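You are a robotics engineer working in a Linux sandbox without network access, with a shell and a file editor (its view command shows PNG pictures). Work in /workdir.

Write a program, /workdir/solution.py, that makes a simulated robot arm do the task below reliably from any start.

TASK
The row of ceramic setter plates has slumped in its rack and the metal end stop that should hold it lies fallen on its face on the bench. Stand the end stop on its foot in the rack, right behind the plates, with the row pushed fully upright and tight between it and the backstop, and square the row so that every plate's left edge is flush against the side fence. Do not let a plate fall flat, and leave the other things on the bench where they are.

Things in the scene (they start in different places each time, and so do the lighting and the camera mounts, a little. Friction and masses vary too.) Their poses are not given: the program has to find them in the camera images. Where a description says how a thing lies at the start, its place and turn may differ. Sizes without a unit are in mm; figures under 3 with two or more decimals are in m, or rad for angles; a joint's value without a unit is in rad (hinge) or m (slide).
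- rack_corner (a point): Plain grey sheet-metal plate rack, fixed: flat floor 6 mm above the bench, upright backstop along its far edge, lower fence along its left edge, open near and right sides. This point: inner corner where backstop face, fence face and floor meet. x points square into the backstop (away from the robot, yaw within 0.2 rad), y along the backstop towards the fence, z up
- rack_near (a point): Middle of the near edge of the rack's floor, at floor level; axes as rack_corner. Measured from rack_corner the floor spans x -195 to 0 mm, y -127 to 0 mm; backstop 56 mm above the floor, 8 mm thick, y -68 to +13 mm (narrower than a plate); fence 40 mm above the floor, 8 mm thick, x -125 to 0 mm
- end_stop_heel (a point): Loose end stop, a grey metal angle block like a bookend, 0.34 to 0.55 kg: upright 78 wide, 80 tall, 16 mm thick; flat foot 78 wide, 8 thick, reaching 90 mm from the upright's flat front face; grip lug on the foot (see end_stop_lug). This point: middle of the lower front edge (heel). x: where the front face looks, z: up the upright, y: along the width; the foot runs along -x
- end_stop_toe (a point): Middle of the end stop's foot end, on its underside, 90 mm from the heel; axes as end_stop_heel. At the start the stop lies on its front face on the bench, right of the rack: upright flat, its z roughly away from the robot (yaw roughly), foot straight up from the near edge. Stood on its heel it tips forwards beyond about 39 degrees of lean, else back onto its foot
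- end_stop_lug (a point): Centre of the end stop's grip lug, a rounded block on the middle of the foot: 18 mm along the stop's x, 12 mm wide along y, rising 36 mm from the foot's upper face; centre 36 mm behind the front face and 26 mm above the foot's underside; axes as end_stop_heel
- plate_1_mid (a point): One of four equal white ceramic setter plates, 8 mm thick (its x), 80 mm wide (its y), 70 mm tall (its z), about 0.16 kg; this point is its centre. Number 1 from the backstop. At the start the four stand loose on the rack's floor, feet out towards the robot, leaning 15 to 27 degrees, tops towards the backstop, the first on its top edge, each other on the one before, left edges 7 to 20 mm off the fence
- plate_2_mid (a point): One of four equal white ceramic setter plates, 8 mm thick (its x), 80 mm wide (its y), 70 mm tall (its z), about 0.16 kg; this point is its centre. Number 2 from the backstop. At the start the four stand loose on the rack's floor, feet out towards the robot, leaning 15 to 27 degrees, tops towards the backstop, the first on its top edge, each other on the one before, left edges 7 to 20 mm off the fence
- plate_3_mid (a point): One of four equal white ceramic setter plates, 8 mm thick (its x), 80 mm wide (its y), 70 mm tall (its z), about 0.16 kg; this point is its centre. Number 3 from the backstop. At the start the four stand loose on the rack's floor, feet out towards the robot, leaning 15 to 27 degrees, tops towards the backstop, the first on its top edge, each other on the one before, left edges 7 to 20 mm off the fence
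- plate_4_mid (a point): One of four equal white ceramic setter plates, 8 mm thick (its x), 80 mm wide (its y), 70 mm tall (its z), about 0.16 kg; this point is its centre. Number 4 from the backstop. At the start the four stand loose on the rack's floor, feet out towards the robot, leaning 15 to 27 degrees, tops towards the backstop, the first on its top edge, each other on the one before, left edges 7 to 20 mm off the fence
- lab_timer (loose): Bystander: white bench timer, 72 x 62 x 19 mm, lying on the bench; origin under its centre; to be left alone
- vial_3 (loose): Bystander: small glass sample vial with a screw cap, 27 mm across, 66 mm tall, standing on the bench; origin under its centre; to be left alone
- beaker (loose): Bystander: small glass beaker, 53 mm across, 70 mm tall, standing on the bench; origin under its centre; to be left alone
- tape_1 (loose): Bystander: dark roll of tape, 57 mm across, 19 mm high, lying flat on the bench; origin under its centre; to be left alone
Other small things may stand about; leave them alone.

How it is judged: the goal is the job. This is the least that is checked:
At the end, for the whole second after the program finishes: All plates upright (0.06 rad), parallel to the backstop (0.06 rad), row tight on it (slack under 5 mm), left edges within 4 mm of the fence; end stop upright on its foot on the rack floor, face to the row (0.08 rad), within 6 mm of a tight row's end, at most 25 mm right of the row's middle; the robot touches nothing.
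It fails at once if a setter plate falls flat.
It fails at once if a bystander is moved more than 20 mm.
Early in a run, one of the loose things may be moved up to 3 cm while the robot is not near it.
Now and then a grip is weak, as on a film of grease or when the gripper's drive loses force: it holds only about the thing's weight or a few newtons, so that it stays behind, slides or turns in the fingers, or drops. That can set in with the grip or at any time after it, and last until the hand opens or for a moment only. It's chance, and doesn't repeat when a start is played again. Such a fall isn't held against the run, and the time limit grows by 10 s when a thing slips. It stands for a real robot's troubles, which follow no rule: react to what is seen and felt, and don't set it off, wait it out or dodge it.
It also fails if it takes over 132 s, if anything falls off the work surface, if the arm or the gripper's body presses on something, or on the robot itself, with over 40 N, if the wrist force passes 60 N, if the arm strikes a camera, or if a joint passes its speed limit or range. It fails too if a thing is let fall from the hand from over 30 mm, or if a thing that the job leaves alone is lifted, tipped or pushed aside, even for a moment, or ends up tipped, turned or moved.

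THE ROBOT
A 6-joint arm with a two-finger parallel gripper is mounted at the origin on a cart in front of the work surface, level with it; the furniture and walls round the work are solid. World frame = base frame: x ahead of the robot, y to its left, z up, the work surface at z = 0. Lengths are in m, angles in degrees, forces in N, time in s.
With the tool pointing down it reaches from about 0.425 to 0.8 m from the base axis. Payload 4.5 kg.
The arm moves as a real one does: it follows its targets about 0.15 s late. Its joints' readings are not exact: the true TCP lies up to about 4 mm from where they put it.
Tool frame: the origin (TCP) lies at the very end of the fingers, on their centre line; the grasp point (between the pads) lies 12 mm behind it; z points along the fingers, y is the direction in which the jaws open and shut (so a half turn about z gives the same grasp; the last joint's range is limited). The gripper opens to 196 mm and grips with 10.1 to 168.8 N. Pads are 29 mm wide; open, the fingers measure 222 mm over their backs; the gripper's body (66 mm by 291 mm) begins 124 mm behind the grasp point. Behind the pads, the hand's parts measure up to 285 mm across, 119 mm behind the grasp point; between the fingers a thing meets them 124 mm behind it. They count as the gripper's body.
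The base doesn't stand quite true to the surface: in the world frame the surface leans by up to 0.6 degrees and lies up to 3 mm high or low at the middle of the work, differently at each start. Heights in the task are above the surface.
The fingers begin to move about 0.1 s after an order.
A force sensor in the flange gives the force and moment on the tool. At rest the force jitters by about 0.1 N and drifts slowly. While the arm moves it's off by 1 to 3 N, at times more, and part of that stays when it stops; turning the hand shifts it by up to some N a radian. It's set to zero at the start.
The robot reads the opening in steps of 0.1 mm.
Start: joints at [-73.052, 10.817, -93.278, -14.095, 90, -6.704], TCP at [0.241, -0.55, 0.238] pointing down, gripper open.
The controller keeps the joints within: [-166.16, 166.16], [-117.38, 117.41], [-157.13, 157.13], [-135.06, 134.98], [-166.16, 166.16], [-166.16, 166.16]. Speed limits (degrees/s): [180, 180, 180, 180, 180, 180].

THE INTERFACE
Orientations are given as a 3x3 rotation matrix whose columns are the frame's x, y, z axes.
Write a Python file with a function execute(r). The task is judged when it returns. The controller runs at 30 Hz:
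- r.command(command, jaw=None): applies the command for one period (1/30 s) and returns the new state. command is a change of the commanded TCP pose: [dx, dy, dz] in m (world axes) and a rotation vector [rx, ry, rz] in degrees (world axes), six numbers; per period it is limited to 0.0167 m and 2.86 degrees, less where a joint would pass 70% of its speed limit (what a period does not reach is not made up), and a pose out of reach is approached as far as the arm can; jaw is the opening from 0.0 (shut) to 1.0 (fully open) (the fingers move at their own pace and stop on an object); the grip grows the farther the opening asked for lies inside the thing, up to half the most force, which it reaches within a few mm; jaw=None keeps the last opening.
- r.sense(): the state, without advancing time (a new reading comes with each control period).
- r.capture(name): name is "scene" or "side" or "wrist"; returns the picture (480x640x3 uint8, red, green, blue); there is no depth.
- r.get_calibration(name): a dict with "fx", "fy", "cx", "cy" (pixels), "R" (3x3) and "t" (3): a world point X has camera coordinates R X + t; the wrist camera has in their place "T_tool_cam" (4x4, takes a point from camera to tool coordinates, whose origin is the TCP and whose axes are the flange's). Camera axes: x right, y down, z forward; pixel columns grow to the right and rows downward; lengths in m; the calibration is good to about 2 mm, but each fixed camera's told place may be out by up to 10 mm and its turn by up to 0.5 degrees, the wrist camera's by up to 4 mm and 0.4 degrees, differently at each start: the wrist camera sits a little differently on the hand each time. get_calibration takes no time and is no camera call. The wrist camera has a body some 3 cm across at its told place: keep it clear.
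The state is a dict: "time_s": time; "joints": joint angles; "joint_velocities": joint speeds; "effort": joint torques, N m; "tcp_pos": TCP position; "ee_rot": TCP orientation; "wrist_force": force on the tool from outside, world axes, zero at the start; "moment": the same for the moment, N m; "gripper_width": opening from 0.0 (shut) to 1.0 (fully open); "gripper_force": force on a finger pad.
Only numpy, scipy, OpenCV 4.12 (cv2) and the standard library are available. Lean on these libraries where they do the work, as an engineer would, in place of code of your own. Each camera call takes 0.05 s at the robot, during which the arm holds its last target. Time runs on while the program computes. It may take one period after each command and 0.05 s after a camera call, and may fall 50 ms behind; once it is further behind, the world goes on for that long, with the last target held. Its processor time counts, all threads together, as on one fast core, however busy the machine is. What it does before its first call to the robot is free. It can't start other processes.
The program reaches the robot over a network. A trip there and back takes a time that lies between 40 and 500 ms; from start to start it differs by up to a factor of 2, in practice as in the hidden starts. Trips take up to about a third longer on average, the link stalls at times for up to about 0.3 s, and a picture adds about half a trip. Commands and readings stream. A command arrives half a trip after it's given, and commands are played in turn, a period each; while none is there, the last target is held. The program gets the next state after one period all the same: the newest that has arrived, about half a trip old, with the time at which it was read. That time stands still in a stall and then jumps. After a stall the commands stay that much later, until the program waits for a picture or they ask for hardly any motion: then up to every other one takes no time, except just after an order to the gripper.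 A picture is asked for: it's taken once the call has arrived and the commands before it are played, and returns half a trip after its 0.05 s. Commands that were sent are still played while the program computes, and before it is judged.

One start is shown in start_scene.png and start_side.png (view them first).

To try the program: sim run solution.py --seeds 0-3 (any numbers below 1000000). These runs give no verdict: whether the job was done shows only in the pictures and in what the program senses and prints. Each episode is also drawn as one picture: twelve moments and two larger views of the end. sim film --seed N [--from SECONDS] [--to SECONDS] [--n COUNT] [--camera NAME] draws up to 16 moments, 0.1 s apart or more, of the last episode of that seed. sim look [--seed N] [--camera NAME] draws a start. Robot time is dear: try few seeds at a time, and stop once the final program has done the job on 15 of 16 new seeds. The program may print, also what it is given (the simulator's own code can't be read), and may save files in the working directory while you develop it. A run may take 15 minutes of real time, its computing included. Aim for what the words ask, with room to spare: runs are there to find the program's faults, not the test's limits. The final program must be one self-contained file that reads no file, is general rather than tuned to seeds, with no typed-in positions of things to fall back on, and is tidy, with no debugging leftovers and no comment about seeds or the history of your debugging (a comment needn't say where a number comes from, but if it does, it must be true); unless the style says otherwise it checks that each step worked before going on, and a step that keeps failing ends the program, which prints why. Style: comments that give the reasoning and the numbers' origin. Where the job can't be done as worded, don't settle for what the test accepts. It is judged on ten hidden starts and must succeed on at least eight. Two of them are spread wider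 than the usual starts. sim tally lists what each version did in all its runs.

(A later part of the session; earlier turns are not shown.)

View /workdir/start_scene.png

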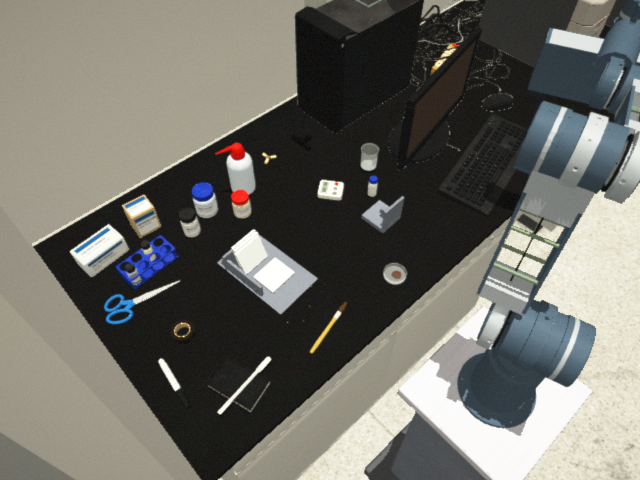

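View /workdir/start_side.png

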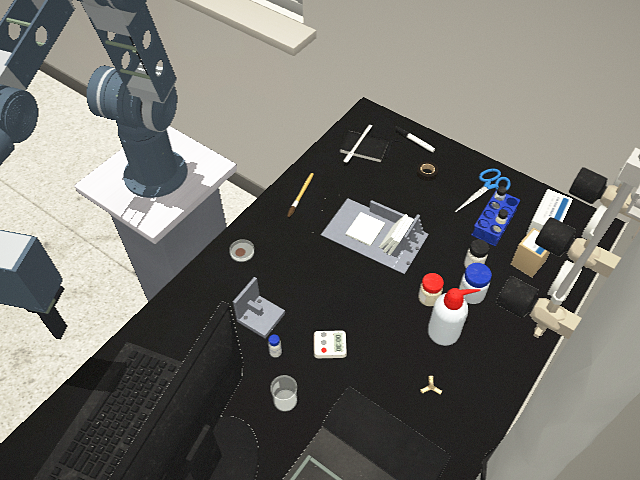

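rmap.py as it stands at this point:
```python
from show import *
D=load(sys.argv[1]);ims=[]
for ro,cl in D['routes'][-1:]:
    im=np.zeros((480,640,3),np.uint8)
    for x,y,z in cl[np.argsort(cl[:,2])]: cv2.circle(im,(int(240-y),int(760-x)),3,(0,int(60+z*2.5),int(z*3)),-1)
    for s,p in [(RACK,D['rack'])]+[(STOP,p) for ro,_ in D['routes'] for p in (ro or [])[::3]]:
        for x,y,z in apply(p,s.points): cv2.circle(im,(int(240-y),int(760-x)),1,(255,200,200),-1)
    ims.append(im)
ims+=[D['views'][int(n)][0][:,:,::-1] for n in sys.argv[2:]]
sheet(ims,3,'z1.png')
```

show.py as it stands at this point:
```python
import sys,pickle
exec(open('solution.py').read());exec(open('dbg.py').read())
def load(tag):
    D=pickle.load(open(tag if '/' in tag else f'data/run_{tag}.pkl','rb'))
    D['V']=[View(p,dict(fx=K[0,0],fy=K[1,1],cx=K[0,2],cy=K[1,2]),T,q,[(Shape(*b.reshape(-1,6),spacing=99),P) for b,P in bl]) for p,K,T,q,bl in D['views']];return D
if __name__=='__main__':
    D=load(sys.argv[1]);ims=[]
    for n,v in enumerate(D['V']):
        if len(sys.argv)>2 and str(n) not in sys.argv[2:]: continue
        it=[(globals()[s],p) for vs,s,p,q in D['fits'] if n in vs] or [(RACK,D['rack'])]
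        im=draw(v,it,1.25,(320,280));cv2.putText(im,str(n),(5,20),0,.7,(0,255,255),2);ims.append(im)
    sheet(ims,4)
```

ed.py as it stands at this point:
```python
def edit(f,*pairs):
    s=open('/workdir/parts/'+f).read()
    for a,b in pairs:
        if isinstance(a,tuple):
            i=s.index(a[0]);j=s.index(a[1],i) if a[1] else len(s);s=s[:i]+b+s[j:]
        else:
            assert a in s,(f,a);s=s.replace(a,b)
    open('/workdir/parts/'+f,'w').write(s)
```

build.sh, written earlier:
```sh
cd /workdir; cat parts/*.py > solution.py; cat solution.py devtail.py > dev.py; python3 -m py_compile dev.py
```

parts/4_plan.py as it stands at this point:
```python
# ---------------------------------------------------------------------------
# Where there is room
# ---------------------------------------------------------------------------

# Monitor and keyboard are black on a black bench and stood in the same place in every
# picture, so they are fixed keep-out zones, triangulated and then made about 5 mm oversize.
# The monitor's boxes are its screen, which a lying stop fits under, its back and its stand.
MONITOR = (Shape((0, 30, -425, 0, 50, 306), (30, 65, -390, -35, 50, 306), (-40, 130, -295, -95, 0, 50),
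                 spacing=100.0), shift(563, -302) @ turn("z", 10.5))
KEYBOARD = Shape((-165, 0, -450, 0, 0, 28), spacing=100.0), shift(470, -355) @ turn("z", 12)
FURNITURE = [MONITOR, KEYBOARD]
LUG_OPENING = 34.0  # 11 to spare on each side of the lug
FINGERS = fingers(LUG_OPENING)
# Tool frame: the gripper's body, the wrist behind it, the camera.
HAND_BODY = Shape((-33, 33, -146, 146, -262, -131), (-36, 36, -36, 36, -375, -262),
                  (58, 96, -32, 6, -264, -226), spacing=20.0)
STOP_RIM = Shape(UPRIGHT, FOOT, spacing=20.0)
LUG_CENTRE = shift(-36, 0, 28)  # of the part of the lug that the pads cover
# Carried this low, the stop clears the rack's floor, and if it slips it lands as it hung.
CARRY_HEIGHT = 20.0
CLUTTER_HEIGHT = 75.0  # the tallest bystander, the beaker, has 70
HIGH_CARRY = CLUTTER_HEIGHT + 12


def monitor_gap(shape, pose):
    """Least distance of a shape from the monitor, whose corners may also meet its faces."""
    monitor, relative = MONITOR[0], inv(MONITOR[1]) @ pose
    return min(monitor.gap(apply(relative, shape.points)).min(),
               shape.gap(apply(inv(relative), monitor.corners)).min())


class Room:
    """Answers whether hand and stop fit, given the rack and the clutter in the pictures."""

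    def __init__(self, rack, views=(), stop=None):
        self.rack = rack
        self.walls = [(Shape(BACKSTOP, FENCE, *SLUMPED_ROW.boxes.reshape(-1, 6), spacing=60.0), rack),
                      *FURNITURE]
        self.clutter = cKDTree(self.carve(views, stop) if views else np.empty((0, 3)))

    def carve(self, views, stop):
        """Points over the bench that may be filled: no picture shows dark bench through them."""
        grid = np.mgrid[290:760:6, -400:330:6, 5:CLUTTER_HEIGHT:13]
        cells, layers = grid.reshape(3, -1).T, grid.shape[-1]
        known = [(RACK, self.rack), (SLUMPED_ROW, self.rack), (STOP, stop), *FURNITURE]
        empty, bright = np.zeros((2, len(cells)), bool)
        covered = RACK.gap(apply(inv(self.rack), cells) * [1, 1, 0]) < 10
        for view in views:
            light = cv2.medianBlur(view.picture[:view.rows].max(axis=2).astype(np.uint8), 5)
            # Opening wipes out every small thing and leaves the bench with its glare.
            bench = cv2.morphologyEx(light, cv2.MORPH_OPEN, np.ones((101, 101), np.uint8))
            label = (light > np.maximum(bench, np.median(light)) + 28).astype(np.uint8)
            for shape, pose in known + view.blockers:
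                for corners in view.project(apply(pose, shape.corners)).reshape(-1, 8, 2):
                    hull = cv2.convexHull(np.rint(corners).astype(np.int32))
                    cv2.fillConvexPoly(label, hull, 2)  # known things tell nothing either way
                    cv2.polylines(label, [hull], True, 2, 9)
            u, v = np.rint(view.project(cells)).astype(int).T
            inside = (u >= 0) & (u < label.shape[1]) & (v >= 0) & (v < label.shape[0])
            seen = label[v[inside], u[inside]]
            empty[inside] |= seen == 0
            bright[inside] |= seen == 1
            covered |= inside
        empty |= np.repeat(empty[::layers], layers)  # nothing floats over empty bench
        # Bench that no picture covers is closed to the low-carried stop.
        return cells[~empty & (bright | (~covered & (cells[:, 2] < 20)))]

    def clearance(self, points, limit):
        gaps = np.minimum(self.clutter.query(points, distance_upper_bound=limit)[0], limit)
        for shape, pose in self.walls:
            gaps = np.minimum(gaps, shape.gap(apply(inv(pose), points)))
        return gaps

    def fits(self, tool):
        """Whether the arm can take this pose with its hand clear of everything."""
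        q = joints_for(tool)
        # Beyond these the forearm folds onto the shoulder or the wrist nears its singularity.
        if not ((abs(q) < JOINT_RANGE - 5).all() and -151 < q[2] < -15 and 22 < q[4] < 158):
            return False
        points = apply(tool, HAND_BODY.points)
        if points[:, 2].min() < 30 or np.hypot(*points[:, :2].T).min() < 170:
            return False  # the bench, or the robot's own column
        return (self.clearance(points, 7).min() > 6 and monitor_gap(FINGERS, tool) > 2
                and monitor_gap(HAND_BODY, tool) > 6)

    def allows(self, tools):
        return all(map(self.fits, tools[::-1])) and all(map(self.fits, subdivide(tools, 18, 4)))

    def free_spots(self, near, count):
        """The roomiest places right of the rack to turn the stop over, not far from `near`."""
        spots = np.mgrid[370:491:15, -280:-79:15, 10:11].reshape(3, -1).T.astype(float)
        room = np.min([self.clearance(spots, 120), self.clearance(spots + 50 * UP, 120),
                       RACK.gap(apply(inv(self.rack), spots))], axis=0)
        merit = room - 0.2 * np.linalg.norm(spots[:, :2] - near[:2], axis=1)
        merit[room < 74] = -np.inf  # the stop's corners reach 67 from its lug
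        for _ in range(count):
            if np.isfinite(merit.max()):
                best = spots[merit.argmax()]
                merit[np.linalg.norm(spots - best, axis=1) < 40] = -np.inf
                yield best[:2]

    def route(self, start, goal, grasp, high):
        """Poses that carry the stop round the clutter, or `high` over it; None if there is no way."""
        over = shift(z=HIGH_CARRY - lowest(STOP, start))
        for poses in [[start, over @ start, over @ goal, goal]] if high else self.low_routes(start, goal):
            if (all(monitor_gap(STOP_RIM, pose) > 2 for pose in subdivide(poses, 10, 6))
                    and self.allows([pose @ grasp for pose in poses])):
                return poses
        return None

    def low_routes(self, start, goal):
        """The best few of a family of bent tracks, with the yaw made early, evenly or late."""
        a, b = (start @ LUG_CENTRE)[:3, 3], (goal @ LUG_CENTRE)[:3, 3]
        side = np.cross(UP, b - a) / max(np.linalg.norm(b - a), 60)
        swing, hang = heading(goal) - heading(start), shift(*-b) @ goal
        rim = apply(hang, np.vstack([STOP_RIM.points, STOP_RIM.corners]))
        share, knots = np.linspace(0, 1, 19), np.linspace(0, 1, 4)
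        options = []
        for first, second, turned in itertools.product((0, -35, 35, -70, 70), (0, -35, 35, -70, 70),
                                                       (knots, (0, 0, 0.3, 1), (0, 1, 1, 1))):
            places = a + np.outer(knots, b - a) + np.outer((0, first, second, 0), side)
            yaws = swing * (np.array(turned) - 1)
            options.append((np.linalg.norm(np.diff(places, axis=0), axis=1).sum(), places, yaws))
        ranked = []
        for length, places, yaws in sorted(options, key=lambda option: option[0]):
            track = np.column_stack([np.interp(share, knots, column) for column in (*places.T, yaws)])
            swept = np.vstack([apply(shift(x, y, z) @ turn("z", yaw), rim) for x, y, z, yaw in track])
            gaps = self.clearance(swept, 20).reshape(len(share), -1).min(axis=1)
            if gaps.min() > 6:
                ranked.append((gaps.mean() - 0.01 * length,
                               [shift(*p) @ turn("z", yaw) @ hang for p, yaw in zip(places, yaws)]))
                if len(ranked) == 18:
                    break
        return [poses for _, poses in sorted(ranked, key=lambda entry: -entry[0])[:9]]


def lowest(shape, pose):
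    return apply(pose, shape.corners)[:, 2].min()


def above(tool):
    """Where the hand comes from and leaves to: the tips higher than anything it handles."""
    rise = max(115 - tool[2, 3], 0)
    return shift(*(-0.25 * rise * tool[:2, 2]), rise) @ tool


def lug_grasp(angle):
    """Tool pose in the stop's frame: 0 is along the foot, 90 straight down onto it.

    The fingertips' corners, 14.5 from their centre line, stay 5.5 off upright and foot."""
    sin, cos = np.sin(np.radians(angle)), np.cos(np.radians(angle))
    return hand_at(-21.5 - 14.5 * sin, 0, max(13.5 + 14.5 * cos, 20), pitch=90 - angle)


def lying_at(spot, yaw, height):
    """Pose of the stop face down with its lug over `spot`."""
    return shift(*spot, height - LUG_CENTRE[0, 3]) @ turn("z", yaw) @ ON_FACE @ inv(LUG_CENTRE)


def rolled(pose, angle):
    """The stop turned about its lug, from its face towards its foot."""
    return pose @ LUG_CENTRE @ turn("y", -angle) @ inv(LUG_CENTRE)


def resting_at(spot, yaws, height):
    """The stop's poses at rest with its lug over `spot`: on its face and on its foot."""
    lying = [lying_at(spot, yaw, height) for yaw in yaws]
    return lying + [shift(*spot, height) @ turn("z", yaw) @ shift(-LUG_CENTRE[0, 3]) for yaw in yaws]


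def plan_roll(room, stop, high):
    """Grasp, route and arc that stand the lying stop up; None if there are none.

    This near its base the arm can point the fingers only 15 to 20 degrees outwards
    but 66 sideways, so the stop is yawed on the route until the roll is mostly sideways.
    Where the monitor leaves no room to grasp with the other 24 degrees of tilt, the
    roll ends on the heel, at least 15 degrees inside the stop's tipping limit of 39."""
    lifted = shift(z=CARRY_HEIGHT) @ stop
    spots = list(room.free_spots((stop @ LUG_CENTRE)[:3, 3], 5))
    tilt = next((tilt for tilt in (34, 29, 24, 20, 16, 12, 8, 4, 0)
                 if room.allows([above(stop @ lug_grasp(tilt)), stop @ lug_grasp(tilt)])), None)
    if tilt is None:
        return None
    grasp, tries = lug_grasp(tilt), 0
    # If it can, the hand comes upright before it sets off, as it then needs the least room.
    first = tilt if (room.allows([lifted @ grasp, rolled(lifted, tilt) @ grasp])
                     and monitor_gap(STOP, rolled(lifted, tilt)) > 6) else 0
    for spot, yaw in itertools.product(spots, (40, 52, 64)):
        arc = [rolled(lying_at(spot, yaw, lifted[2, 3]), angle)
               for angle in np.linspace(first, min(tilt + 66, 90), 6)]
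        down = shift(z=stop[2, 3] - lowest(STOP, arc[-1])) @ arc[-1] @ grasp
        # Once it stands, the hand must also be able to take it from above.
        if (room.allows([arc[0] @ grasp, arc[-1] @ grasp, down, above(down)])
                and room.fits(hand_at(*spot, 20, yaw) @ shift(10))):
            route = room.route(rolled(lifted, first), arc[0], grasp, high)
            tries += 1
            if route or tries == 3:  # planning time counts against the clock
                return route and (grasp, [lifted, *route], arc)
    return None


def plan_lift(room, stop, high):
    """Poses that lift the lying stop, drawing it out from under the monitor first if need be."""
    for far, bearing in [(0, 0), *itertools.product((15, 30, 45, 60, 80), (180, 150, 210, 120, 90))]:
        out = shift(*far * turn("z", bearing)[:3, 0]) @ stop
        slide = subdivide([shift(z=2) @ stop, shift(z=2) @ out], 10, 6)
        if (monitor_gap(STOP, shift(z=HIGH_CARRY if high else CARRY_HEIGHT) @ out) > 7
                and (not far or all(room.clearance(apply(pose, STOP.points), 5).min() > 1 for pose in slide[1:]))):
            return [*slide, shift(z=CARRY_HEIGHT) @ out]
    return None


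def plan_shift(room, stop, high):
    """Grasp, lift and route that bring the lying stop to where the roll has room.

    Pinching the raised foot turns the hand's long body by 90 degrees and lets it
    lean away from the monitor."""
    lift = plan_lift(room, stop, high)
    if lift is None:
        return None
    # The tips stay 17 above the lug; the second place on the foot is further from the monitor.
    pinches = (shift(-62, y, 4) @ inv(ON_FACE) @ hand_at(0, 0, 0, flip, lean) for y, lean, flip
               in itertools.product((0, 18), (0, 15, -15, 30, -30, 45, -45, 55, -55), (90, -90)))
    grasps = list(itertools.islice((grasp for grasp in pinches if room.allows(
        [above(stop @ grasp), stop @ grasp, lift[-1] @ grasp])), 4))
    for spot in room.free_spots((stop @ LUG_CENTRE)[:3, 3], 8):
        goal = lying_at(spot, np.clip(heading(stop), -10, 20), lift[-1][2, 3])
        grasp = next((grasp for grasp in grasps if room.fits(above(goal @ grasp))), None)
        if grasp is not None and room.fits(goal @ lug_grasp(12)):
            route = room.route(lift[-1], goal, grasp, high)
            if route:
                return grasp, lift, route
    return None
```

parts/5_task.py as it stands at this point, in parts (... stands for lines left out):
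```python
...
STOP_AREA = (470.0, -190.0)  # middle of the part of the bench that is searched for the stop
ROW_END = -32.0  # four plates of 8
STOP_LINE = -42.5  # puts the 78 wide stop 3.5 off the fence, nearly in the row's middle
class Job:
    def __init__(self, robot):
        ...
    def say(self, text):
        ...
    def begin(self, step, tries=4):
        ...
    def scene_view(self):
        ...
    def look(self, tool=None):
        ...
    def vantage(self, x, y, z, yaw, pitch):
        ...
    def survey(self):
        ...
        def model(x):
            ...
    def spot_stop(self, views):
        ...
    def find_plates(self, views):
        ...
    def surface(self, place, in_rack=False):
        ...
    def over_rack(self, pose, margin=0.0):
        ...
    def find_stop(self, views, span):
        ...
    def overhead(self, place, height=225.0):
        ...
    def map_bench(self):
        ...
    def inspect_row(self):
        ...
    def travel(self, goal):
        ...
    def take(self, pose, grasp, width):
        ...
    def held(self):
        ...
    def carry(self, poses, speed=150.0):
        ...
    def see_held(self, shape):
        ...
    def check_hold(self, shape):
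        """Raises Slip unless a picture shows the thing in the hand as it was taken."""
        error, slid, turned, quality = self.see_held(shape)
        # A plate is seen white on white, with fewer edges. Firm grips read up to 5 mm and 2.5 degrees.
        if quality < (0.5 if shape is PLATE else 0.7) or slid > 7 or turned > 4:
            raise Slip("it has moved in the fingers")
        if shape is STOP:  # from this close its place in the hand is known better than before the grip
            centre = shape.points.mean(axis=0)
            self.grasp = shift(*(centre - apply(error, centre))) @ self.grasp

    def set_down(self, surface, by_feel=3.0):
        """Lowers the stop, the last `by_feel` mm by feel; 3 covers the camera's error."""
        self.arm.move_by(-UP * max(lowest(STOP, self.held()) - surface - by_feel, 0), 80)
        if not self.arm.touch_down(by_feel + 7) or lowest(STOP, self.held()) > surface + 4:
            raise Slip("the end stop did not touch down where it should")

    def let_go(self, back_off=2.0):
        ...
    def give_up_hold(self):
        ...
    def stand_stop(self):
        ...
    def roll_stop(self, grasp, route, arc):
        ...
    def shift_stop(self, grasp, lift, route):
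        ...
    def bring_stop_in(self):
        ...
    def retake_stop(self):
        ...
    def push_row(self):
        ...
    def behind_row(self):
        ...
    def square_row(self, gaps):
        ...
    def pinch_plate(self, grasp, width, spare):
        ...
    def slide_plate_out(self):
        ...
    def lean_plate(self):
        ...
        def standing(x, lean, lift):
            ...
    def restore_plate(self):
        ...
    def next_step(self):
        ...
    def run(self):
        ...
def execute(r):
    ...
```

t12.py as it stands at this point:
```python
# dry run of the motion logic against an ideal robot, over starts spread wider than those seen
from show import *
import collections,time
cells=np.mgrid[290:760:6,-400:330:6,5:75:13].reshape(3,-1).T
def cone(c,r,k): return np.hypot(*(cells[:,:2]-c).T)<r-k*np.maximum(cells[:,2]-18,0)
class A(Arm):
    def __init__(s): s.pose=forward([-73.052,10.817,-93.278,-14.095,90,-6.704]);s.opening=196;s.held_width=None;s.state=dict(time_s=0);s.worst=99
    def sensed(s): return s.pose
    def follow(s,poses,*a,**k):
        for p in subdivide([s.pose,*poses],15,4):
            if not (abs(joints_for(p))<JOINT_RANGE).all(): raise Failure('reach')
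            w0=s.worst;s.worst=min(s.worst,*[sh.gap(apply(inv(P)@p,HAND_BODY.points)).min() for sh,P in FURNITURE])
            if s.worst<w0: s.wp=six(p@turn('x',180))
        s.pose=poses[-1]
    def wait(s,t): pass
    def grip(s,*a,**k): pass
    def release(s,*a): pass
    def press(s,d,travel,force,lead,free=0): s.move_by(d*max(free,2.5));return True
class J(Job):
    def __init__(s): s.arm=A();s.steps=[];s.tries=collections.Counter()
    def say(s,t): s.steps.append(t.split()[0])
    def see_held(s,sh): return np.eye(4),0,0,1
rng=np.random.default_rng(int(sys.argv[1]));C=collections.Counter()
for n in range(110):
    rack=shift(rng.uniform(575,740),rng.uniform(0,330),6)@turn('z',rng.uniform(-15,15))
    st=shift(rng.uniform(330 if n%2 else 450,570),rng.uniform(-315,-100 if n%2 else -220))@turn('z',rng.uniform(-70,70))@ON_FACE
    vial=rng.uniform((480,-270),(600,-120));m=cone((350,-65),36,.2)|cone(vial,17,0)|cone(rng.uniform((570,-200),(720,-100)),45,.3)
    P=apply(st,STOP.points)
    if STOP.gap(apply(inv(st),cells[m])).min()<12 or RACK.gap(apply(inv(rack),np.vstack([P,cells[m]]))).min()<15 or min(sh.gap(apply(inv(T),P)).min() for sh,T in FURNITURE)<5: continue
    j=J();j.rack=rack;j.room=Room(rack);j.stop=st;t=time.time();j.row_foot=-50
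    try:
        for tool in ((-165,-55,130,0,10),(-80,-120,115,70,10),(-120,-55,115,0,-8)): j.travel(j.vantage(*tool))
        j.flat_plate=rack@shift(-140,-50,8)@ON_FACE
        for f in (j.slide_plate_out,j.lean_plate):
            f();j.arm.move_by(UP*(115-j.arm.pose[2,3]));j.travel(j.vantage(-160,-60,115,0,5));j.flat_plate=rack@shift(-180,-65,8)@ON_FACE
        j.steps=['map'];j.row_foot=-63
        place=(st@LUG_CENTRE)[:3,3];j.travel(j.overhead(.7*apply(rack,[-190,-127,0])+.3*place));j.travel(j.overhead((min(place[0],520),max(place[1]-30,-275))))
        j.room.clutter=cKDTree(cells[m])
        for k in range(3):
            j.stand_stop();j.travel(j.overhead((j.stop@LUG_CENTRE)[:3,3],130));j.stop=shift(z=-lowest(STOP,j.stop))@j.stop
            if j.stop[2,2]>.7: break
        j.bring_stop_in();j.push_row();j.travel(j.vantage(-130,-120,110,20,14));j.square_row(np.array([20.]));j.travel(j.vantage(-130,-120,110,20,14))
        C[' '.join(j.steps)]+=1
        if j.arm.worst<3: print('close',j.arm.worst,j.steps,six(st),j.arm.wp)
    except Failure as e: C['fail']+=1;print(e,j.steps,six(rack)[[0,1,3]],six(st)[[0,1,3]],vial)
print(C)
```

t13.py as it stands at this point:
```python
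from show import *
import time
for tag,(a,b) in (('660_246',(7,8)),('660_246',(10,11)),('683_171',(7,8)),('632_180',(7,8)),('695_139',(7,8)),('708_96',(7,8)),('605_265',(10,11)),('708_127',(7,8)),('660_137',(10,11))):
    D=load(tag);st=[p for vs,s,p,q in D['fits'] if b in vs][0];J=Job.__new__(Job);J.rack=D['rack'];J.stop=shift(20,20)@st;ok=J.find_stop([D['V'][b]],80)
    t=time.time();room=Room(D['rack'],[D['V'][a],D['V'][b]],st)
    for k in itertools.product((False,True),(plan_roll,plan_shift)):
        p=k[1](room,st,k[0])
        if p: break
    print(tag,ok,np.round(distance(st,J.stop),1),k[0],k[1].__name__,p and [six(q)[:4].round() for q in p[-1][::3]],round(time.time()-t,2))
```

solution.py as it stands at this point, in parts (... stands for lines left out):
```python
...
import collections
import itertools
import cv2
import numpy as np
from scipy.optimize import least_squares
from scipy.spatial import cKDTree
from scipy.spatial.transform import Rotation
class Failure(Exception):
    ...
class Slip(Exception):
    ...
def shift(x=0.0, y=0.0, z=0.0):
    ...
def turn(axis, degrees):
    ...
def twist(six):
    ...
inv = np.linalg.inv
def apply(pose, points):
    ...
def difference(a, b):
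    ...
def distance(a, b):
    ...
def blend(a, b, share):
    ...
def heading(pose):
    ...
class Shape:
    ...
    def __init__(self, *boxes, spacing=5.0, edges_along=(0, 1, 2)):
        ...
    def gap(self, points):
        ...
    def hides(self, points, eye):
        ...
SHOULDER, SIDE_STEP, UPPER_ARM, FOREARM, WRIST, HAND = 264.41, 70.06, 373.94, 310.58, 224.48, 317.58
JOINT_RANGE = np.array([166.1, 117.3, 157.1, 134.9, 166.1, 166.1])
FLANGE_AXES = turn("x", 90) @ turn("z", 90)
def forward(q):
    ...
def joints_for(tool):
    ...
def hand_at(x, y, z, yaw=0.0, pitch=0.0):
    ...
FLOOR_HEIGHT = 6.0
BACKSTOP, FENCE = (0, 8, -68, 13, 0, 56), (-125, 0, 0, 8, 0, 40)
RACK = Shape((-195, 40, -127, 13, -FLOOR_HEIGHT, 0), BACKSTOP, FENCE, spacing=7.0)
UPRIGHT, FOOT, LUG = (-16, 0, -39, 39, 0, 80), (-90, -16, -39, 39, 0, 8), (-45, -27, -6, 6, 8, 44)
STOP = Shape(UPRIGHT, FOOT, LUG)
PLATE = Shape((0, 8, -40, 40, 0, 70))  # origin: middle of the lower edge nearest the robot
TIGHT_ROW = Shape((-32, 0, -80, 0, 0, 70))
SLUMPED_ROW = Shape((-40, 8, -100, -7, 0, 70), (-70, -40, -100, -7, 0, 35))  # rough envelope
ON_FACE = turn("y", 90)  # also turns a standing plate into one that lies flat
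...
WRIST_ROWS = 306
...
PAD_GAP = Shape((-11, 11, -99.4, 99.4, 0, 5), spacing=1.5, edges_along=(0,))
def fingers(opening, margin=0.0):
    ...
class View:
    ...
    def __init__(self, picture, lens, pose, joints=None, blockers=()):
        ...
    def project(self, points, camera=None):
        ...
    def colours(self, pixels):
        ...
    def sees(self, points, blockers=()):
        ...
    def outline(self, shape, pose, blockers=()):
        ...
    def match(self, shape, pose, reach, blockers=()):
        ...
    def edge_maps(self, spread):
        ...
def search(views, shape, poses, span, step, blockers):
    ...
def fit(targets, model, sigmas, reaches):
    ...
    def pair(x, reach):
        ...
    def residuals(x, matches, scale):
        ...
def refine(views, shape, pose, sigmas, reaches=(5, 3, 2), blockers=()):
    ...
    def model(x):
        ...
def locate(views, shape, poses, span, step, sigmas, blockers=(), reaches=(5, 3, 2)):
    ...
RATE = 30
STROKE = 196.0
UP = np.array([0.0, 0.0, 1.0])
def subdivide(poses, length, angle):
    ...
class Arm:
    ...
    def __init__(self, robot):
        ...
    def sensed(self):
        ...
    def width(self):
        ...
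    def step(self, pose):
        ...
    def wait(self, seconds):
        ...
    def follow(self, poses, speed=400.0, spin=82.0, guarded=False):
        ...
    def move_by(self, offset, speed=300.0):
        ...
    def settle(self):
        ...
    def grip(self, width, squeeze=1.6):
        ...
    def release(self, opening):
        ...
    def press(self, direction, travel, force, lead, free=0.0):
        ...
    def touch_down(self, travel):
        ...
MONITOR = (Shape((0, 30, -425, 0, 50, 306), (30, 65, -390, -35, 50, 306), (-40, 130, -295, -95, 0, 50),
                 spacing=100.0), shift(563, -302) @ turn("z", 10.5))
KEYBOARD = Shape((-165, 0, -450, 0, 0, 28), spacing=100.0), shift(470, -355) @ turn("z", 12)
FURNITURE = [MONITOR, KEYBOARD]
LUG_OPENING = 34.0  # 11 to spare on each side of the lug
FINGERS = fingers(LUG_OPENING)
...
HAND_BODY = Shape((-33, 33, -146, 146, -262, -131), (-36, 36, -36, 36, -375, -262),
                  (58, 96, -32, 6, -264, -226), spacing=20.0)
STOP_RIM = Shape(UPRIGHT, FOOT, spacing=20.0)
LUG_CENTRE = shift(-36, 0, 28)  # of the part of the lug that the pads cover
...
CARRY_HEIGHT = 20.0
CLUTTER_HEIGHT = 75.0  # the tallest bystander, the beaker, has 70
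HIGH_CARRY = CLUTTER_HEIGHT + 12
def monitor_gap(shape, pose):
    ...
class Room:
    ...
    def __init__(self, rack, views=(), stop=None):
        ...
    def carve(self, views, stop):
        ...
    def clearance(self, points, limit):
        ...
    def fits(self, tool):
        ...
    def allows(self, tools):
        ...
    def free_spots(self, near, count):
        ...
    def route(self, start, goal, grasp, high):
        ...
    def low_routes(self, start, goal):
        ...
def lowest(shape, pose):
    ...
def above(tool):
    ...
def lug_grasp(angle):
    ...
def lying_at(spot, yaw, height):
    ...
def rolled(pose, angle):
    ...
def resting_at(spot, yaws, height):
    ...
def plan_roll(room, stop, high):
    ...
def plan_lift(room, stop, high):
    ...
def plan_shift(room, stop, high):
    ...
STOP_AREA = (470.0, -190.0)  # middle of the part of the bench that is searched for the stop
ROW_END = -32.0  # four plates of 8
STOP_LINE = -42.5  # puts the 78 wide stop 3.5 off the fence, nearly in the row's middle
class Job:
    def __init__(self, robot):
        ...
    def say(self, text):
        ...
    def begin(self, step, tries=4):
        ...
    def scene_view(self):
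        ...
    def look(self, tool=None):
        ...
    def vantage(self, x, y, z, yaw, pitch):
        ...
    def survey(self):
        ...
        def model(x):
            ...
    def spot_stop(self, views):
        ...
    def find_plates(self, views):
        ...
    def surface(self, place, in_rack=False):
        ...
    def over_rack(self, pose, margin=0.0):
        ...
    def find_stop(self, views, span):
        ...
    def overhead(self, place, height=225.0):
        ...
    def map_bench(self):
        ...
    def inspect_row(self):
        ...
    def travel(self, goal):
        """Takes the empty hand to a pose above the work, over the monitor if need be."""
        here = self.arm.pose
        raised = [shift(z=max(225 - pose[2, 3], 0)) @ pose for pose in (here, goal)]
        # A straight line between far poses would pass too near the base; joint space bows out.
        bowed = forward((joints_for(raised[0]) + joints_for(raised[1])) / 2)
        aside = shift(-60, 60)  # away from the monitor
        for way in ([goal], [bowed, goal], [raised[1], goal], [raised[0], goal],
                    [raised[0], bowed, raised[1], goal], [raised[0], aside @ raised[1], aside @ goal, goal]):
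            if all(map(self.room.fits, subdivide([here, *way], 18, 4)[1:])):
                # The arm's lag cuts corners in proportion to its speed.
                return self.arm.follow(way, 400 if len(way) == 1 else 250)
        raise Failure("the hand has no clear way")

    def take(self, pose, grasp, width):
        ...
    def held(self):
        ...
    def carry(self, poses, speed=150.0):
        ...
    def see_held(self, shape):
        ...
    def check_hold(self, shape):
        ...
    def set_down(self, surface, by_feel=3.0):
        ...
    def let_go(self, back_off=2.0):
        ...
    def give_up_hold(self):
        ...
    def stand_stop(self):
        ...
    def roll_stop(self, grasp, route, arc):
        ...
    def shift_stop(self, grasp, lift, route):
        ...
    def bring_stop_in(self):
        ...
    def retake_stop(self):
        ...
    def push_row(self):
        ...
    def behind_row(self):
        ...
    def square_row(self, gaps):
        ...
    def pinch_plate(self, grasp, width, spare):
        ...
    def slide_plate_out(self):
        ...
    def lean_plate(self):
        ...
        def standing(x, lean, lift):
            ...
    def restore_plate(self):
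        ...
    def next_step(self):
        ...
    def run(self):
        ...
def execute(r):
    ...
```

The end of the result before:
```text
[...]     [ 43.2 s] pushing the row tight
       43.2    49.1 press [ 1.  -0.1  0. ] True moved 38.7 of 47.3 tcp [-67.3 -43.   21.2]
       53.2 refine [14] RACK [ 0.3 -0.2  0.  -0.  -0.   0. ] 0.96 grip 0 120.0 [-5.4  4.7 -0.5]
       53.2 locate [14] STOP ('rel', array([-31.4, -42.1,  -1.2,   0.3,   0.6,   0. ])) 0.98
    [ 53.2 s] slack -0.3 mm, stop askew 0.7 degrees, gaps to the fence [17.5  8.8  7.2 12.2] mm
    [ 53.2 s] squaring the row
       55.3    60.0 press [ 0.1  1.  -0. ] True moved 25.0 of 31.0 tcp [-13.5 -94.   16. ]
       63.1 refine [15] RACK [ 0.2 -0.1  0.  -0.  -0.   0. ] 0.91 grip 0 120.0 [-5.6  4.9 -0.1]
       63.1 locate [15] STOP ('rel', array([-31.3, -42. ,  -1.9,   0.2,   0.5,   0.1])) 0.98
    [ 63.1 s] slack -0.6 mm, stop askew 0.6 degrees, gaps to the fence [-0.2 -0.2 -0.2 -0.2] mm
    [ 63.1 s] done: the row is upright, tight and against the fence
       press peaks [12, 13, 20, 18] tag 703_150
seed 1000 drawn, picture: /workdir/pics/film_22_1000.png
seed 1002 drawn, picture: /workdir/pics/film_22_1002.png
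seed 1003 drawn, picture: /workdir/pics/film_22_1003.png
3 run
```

```bash
cd /workdir; python3 rmap.py 634_72 7 8; cp z1.png z2.png; python3 rmap.py 705_126 7 8; python3 -c "
import cv2,numpy as np;cv2.imwrite('z1.png',np.vstack([cv2.imread('z2.png'),cv2.imread('z1.png')]))"; python3 - <<'E'
from show import *
D=load('634_72');st=D['fits'][-1][2];s0=[p for vs,s,p,q in D['fits'] if 8 in vs][0];room=Room(D['rack'],D['V'][7:9],s0);g=lug_grasp(90)
for z in (0,20,60,87): T=shift(z=z)@st@g;print(room.fits(T),monitor_gap(HAND_BODY,T),joints_for(T))
print([six(p) for p in D['routes'][0][0]])
D=load('705_126')
for p,o,s in D['log'][::2]:
    if 15.4<s['time_s']<17.7: print(s['time_s'],(1000*s['tcp_pos']).round(1),round(196*s['gripper_width'],1),round(s['gripper_force']),s['wrist_force'].round(1),round(np.degrees(np.arccos(-s['ee_rot'][2,2]))))
E
```

View /workdir/z1.png

View /workdir/pics/part_3_1000.png

```text
False 5.28590150786677 [ -32.97   19.56 -134.23  -63.88   89.93  -84.64]
False 5.28590150786677 [ -32.97   15.85 -133.09  -59.02   89.93  -84.64]
False 4.63595024945684 [ -32.97    9.2  -130.09  -49.38   89.93  -84.64]
False 4.5923785325301765 [ -32.97    5.37 -127.57  -43.03   89.93  -84.64]
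[array([ 441.52, -226.37,   21.75,   41.32,    0.  ,   90.  ]), array([ 436.86, -226.68,   21.77,   44.88,    0.  ,   90.  ]), array([ 432.27, -226.91,   21.78,   48.44,    0.  ,   90.  ]), array([ 427.76, -227.06,   21.8 ,   52.  ,    0.  ,   90.  ])]
15.4417 [ 528.1 -243.5   52.2] 34.0 0 [0.4 2.4 1.3] 0
15.575 [ 527.8 -243.4   35.5] 34.0 0 [-0.3  1.9 -1.7] 0
15.6417 [ 527.5 -243.2   30.4] 34.0 0 [-0.1  2.3 -1. ] 0
15.7083 [ 527.6 -243.3   27.7] 34.0 0 [0.3 1.8 0. ] 0
15.775 [ 527.7 -243.3   26.4] 34.0 0 [-0.1  2.3  0.2] 0
15.8083 [ 527.7 -243.3   26.1] 34.0 0 [-0.3  2.4  0.1] 0
15.875 [ 527.8 -243.3   25.8] 34.0 0 [0.1 2.3 0.4] 0
15.9417 [ 527.8 -243.3   25.7] 33.2 0 [-0.3  2.3  0.7] 0
16.0083 [ 527.8 -243.3   25.7] 23.5 0 [-0.3  2.3  0.7] 0
16.075 [ 527.7 -243.2   25.6] 13.9 2 [-0.5  1.5  0.8] 0
16.1833 [ 527.7 -243.2   25.6] 11.7 57 [-0.8  3.1  1.8] 0
16.25 [ 527.7 -243.2   25.6] 11.7 57 [-0.9  3.4  2.6] 0
16.3167 [ 527.7 -243.2   25.6] 11.7 57 [-1.1  3.5  2.9] 0
16.3833 [ 527.7 -243.2   25.6] 11.7 57 [-0.8  3.2  3.1] 0
16.4583 [ 527.7 -243.2   25.6] 11.7 57 [-0.6  3.   3. ] 0
16.525 [ 527.7 -243.2   25.6] 11.7 57 [-1.4  3.6  4.9] 0
16.5917 [ 527.7 -243.2   25.6] 11.7 57 [-1.8  3.6  5.8] 0
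16.6583 [ 527.7 -243.2   25.6] 11.7 57 [-1.7  3.6  5.8] 0
16.725 [ 527.7 -243.2   25.6] 11.7 57 [-1.6  3.6  6. ] 0
16.775 [ 527.7 -243.2   25.6] 11.7 57 [-1.4  3.7  5.9] 0
16.8417 [ 527.1 -242.9   25.6] 11.7 57 [ 0.5  2.3 -2.5] 0
16.9167 [ 525.8 -242.1   26.3] 11.7 57 [-0.7  1.7 -7.6] 0
16.9833 [ 525.6 -241.9   29.4] 11.7 57 [-0.6  2.5 -7.2] 0
17.05 [ 526.3 -242.4   34.1] 11.7 57 [ 0.8  2.7 -6. ] 0
17.675 [ 527.4 -243.1   45.2] 11.7 57 [ 0.4  1.6 -5.7] 0
```

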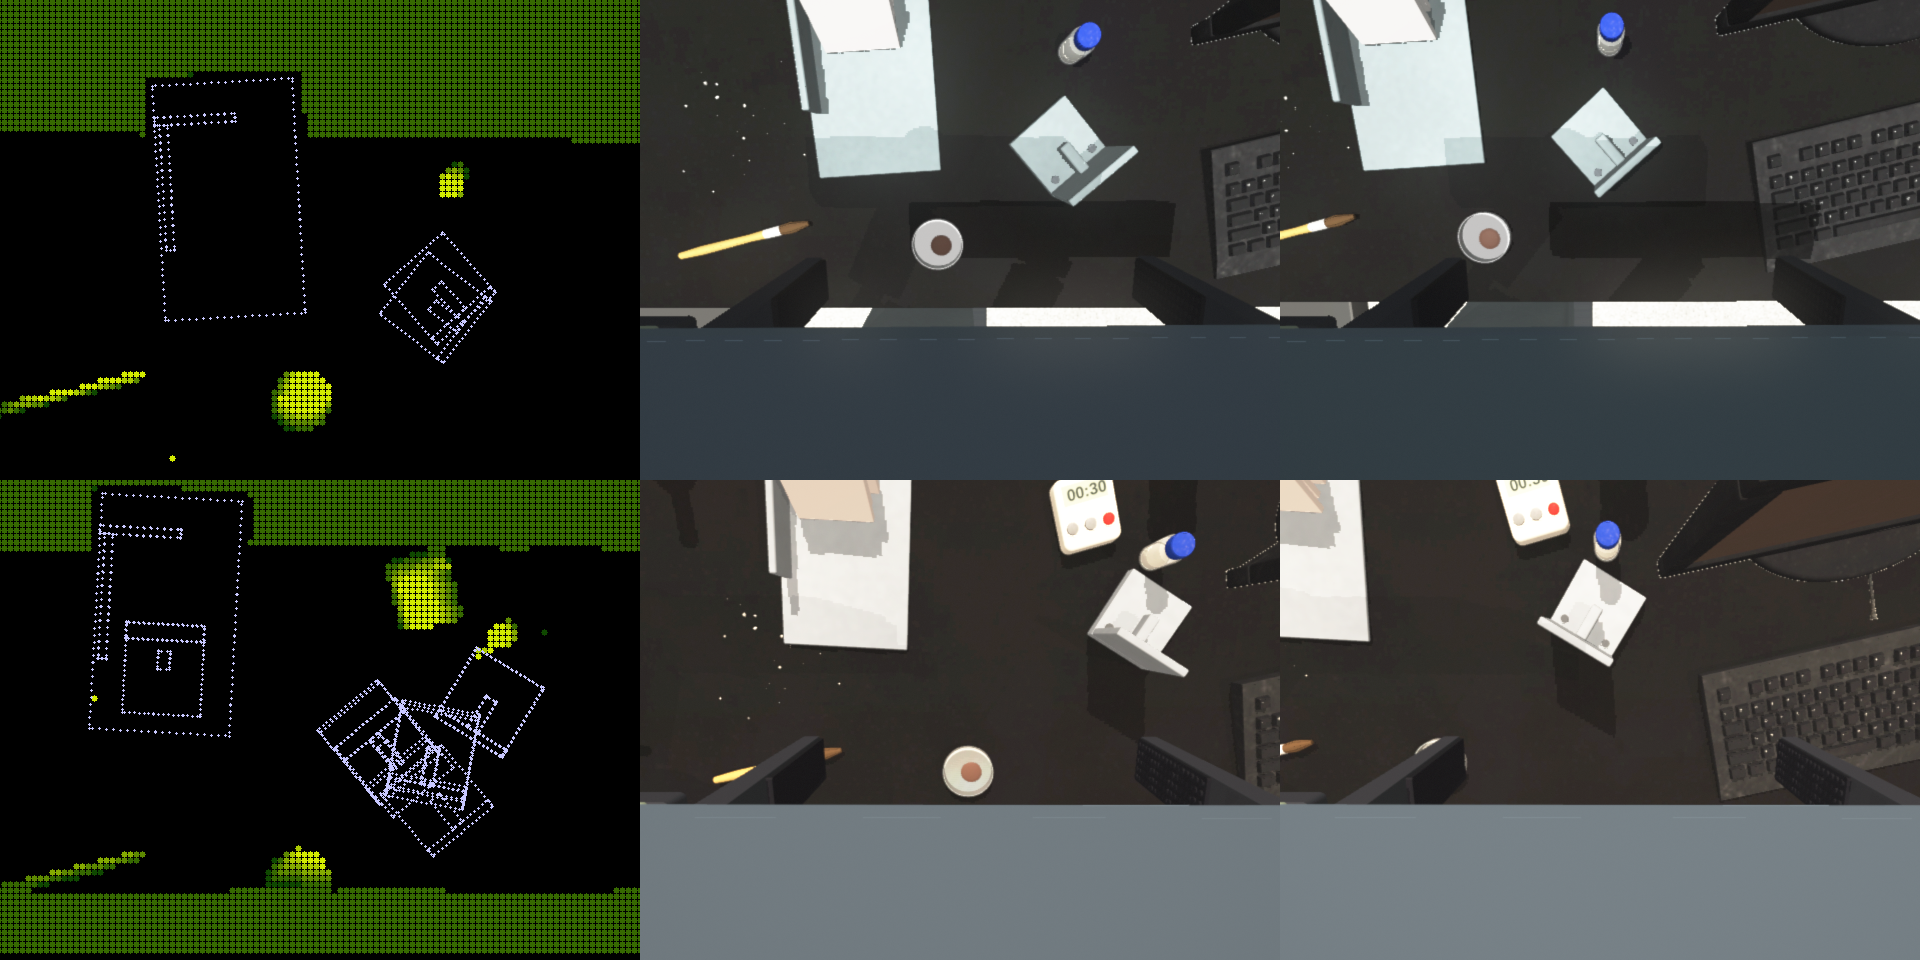

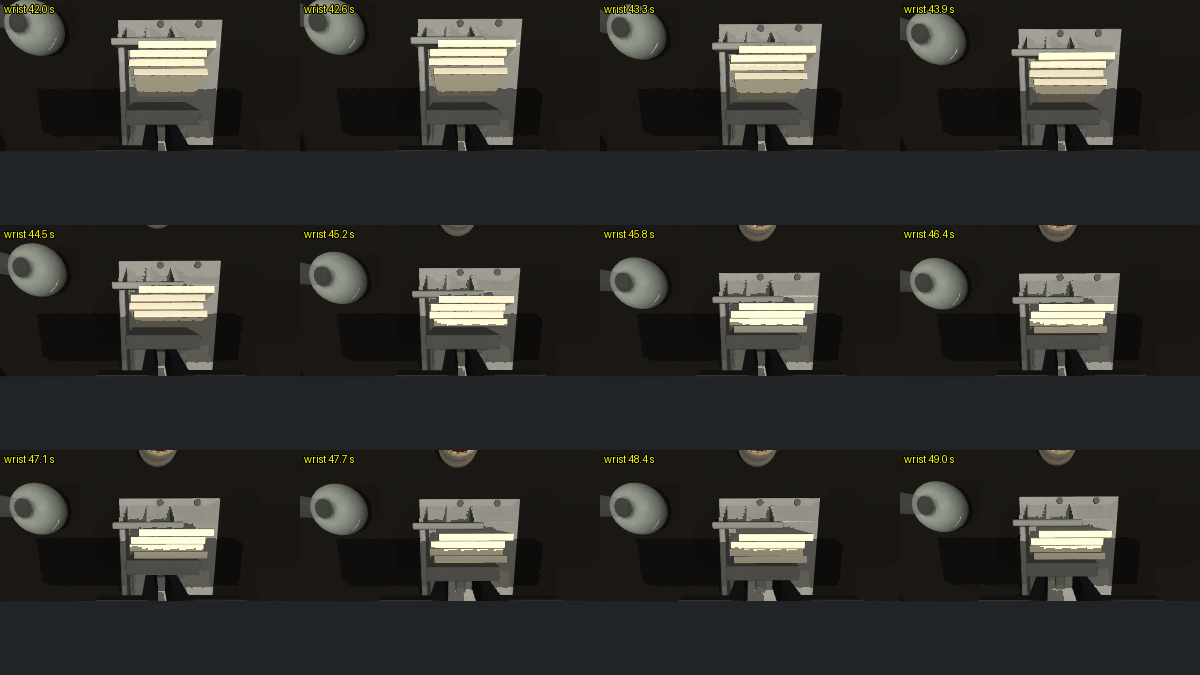

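```bash
cd /workdir; python3 - <<'E'
from ed import edit
edit('4_plan.py',
('''        empty, bright = np.zeros((2, len(cells)), bool)
''','''        empty = STOP.gap(apply(inv(stop), cells)) < 4
        bright = np.zeros(len(cells), bool)
'''),
(('            for shape, pose in known + view.blockers','            u, v = np.rint'),'''            # Known things (2) tell nothing either way, and the fingers (3) hide what is behind them.
            for mark, things in ((2, known), (3, view.blockers)):
                boxes = np.vstack([view.project(apply(pose, shape.corners)) for shape, pose in things])
                for corners in np.rint(boxes).astype(np.int32).reshape(-1, 8, 2):
                    hull = cv2.convexHull(corners)
                    cv2.fillConvexPoly(label, hull, mark)
                    cv2.polylines(label, [hull], True, mark, 9)
'''),
('            covered |= inside\n','            covered[inside] |= seen < 3\n'),
('''            if gaps.min() > 6:
''','''            # A neighbour may be nearer than 6 at the start; the track must then lead away from it.
            if (gaps > np.minimum(6, gaps[0] - 0.5 + 0.25 * share * length)).all():
'''),
(('    first = tilt if (','    for spot, yaw in'),'''    swept = np.vstack([apply(rolled(lifted, angle), STOP.points) for angle in (tilt / 2, tilt)])
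    upright = room.clearance(swept, 7).min() > 6 and room.allows([lifted @ grasp, rolled(lifted, tilt) @ grasp])
    first = tilt if upright else 0
'''),
(('        # Once it stands, the hand','            route = room.route(rolled'),'''        # Once it stands, the hand must be able to take it from above even if it lands 15 mm off.
        if (monitor_gap(HAND_BODY, hand_at(*spot, 20, yaw) @ shift(5)) > 21
                and room.allows([arc[0] @ grasp, arc[-1] @ grasp, down, above(down)])):
'''),
('(stop @ LUG_CENTRE)[:3, 3], 5))','(stop @ LUG_CENTRE)[:3, 3], 7))'),
('room.fits(goal @ lug_grasp(12))','monitor_gap(HAND_BODY, goal @ lug_grasp(8)) > 15'))
edit('5_task.py',
('''        # A plate is seen white on white, with fewer edges. Firm grips read up to 5 mm and 2.5 degrees.
        if quality < (0.5 if shape is PLATE else 0.7) or slid > 7 or turned > 4:''','''        # A plate is seen white on white, with fewer edges. Firm grips read up to 5 mm and
        # 2 degrees, or 5 degrees with the stop face down, when its pitch hardly shows.
        face_down = self.held()[2, 2] < 0.5
        if quality < (0.5 if shape is PLATE else 0.7) or slid > 7 or turned > (8 if face_down else 4):'''),
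('touch_down(by_feel + 7)','touch_down(by_feel + 9)'),
('"""Lowers the stop, the last `by_feel` mm by feel; 3 covers the camera\'s error."""','"""Lowers the stop, the last `by_feel` mm by feel; the camera reads heights up to 5 too high."""'))
s=open('t12.py').read()
s=s.replace("j.stop=shift(z=-lowest(STOP,j.stop))@j.stop","j.stop=shift(*rng.uniform(-7,7,2),-lowest(STOP,j.stop))@j.stop")
open('t12.py','w').write(s)
s=open('t13.py').read()
s=s.replace("(('660_246',(7,8)),('660_246',(10,11)),","(('634_72',(7,8)),('705_126',(7,8)),('705_126',(10,11)),('703_150',(7,8)),('660_246',(7,8)),")
open('t13.py','w').write(s)
E
sh build.sh; OMP_NUM_THREADS=1 python3 t13.py; for i in 11 12 13 14; do OMP_NUM_THREADS=1 python3 t12.py $i > o$i.txt 2>&1 & done; wait; cat o1[1-4].txt
```

```text
634_72 True [0.1 0. ] False plan_roll [array([ 364., -223.,   22.,   40.]), array([ 395., -197.,   14.,   40.])] 0.11
705_126 True [0.2 0. ] False plan_roll [array([ 469., -148.,   23.,   40.]), array([ 491., -129.,   14.,   40.])] 0.14
705_126 True [0.1 0. ] False plan_shift [array([ 503., -229.,   23.,  -31.]), array([ 447., -215.,   23.,  -10.])] 0.11
703_150 True [0.1 0. ] False plan_roll [array([ 488., -132.,   10.,   40.]), array([ 507., -115.,   16.,   40.])] 0.11
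660_246 True [0. 0.] False plan_shift [array([ 509., -285.,   21.,  -16.]), array([ 432., -245.,   21.,  -10.])] 0.18
683_171 True [3.3 0.3] False plan_shift [array([ 460., -283.,   22.,   -9.]), array([ 417., -231.,   22.,   -9.])] 0.11
632_180 True [0. 0.] False plan_roll [array([ 454., -163.,   23.,   40.]), array([ 485., -137.,   15.,   40.])] 0.11
695_139 True [0. 0.] False plan_roll [array([ 370., -263.,   20.,   40.]), array([ 393., -243.,   17.,   40.])] 0.11
708_96 True [0. 0.] False plan_roll [array([ 436., -208.,   18.,   64.]), array([ 450., -180.,   15.,   64.])] 0.11
605_265 True [0.2 0.1] False plan_roll [array([ 410., -210.,   14.,   40.]), array([ 431., -191.,   19.,   40.])] 0.11
708_127 True [0.2 0. ] False plan_roll [array([ 481., -126.,   18.,   52.]), array([ 500., -102.,   19.,   52.])] 0.12
660_137 True [0.1 0. ] False plan_roll [array([ 440., -200.,   14.,   64.]), array([ 454., -172.,   17.,   64.])] 0.12
numpy/linalg/_linalg.py:2431: RuntimeWarning: invalid value encountered in det
  r = _umath_linalg.det(a, signature=signature)
Traceback (most recent call last):
  File "/workdir/t12.py", line 40, in <module>
    j.stand_stop();j.travel(j.overhead((j.stop@LUG_CENTRE)[:3,3],130));j.stop=shift(*rng.uniform(-7,7,2),-lowest(STOP,j.stop))@j.stop
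    ~~~~~~~~~~~~^^
  File "<string>", line 985, in stand_stop
  File "<string>", line 992, in roll_stop
  File "<string>", line 919, in take
  File "<string>", line 911, in travel
  File "<string>", line 352, in subdivide
  File "<string>", line 71, in distance
  File "<string>", line 66, in difference
  File "scipy/spatial/transform/_rotation.pyx", line 1159, in scipy.spatial.transform._rotation.Rotation.from_matrix
numpy.linalg.LinAlgError: SVD did not converge
the hand has no room to take the end stop ['map'] [733.59 292.82  -3.27] [ 538.46 -299.7   -36.84] [ 585.16 -226.8 ]
the hand has no room to take the end stop ['map'] [657.3  116.95  -6.42] [ 543.66 -307.16   -4.71] [ 520.56 -196.59]
Counter({'map moving rolling carrying pushing squaring': 23, 'map rolling carrying pushing squaring': 20, 'fail': 2})
the hand has no room to take the end stop ['map'] [670.68 268.05  13.36] [ 557.72 -289.33  -53.21] [ 514.61 -149.85]
the hand has no room to take the end stop ['map'] [704.4  231.72  -7.97] [ 537.89 -311.26  -33.03] [ 509.92 -261.43]
Counter({'map rolling carrying pushing squaring': 33, 'map moving rolling carrying pushing squaring': 26, 'fail': 2})
the hand has no room to take the end stop ['map'] [626.81 311.82   5.5 ] [ 537.2  -310.56    4.9 ] [ 562.62 -165.33]
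Counter({'map rolling carrying pushing squaring': 24, 'map moving rolling carrying pushing squaring': 22, 'fail': 1})
```

```bash
cd /workdir; python3 - <<'E'
from ed import edit
edit('5_task.py',(('        raised = [shift(z=max(225','            if all(map(self.room.fits'),'''        # A straight line between far poses would pass too near the base; joint space bows out.
        middle = forward((joints_for(here) + joints_for(goal)) / 2)
        up, bowed, over = (shift(z=max(225 - pose[2, 3], 0)) @ pose for pose in (here, middle, goal))
        aside = shift(-60, 60)  # away from the monitor
        for way in ([goal], [bowed, goal], [over, goal], [up, goal], [up, bowed, over, goal],
                    [up, aside @ over, aside @ goal, goal]):
'''))
E
sh build.sh; wc -l solution.py; awk 'length>115{print FNR}' solution.py; for i in 11 15 16 17; do OMP_NUM_THREADS=1 python3 t12.py $i > o$i.txt 2>&1 & done; wait; cat o1[1567].txt; sim run solution.py --seeds 2000-2003
```

```text
1229 solution.py
the hand has no room to take the end stop ['map'] [610.93 138.44  -7.87] [ 554.16 -288.51  -47.19] [ 575.6  -155.83]
Counter({'map rolling carrying pushing squaring': 33, 'map moving rolling carrying pushing squaring': 22, 'fail': 1})
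the hand has no room to take the end stop ['map'] [671.73  47.87  -4.16] [ 552.11 -292.79  -61.11] [ 530.47 -246.06]
the hand has no room to take the end stop ['map'] [735.44 296.72  -6.75] [ 539.62 -312.59   16.37] [ 505.15 -144.6 ]
Counter({'map moving rolling carrying pushing squaring': 23, 'map rolling carrying pushing squaring': 21, 'fail': 2})
Counter({'map rolling carrying pushing squaring': 28, 'map moving rolling carrying pushing squaring': 19})
Counter({'map moving rolling carrying pushing squaring': 22, 'map rolling carrying pushing squaring': 19})
seed 2000: ran (86.84 s, 2.26 s of it while the program computed)
  peaks (forces smoothed over 0.04 s; joint_speed as a share of its limit): {'wrist_N': 21.0, 'joint_speed': 0.55}
  printed:
    [ 12.7 s] moving the end stop to a roomier place
    [ 17.6 s] trying again: it has moved in the fingers
    [ 24.5 s] moving the end stop to a roomier place
    [ 38.3 s] rolling the end stop onto its foot
    [ 54.6 s] carrying the end stop into the rack
    [ 67.0 s] pushing the row tight
    [ 76.0 s] slack -0.0 mm, stop askew 0.5 degrees, gaps to the fence [16.2 19.  10.2 19.5] mm
    [ 76.0 s] squaring the row
    [ 85.3 s] slack 0.5 mm, stop askew 0.7 degrees, gaps to the fence [-0.2  0.   0.   0. ] mm
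    [ 85.3 s] done: the row is upright, tight and against the fence
seed 2001: ran (64.21 s, 1.68 s of it while the program computed)
  peaks (forces smoothed over 0.04 s; joint_speed as a share of its limit): {'wrist_N': 23.09, 'joint_speed': 0.54}
  printed:
    [ 12.3 s] rolling the end stop onto its foot
    [ 30.0 s] carrying the end stop into the rack
    [ 42.4 s] pushing the row tight
    [ 51.9 s] slack -0.1 mm, stop askew 0.9 degrees, gaps to the fence [15.5 12.2 13.5 10.8] mm
    [ 51.9 s] squaring the row
    [ 62.6 s] slack -0.6 mm, stop askew 1.1 degrees, gaps to the fence [-0.2 -0.2 -0.2 -0.2] mm
    [ 62.6 s] done: the row is upright, tight and against the fence
seed 2002: ran (60.04 s, 1.75 s of it while the program computed)
  peaks (forces smoothed over 0.04 s; joint_speed as a share of its limit): {'wrist_N': 19.47, 'joint_speed': 0.55}
  printed:
    [ 12.6 s] rolling the end stop onto its foot
    [ 27.9 s] carrying the end stop into the rack
    [ 40.5 s] pushing the row tight
    [ 49.3 s] slack 0.3 mm, stop askew 0.2 degrees, gaps to the fence [18.  15.2 14.8 12.2] mm
    [ 49.3 s] squaring the row
    [ 58.5 s] slack 0.3 mm, stop askew 0.3 degrees, gaps to the fence [-0.2 -0.5 -0.2 -0.2] mm
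    [ 58.5 s] done: the row is upright, tight and against the fence
seed 2003: ran (62.76 s, 1.72 s of it while the program computed)
  peaks (forces smoothed over 0.04 s; joint_speed as a share of its limit): {'wrist_N': 23.45, 'joint_speed': 0.55}
  printed:
    [ 12.9 s] rolling the end stop onto its foot
    [ 29.4 s] carrying the end stop into the rack
    [ 42.2 s] pushing the row tight
    [ 51.3 s] slack -0.3 mm, stop askew 0.4 degrees, gaps to the fence [18.  10.8 17.5 14.8] mm
    [ 51.3 s] squaring the row
    [ 61.2 s] slack -0.3 mm, stop askew 0.4 degrees, gaps to the fence [-0.2 -0.2 -0.2 -0.2] mm
    [ 61.2 s] done: the row is upright, tight and against the fence
seed 2000 drawn, picture: /workdir/pics/film_26_2000.png
seed 2001 drawn, picture: /workdir/pics/film_26_2001.png
seed 2002 drawn, picture: /workdir/pics/film_26_2002.png
seed 2003 drawn, picture: /workdir/pics/film_26_2003.png
4 run
```

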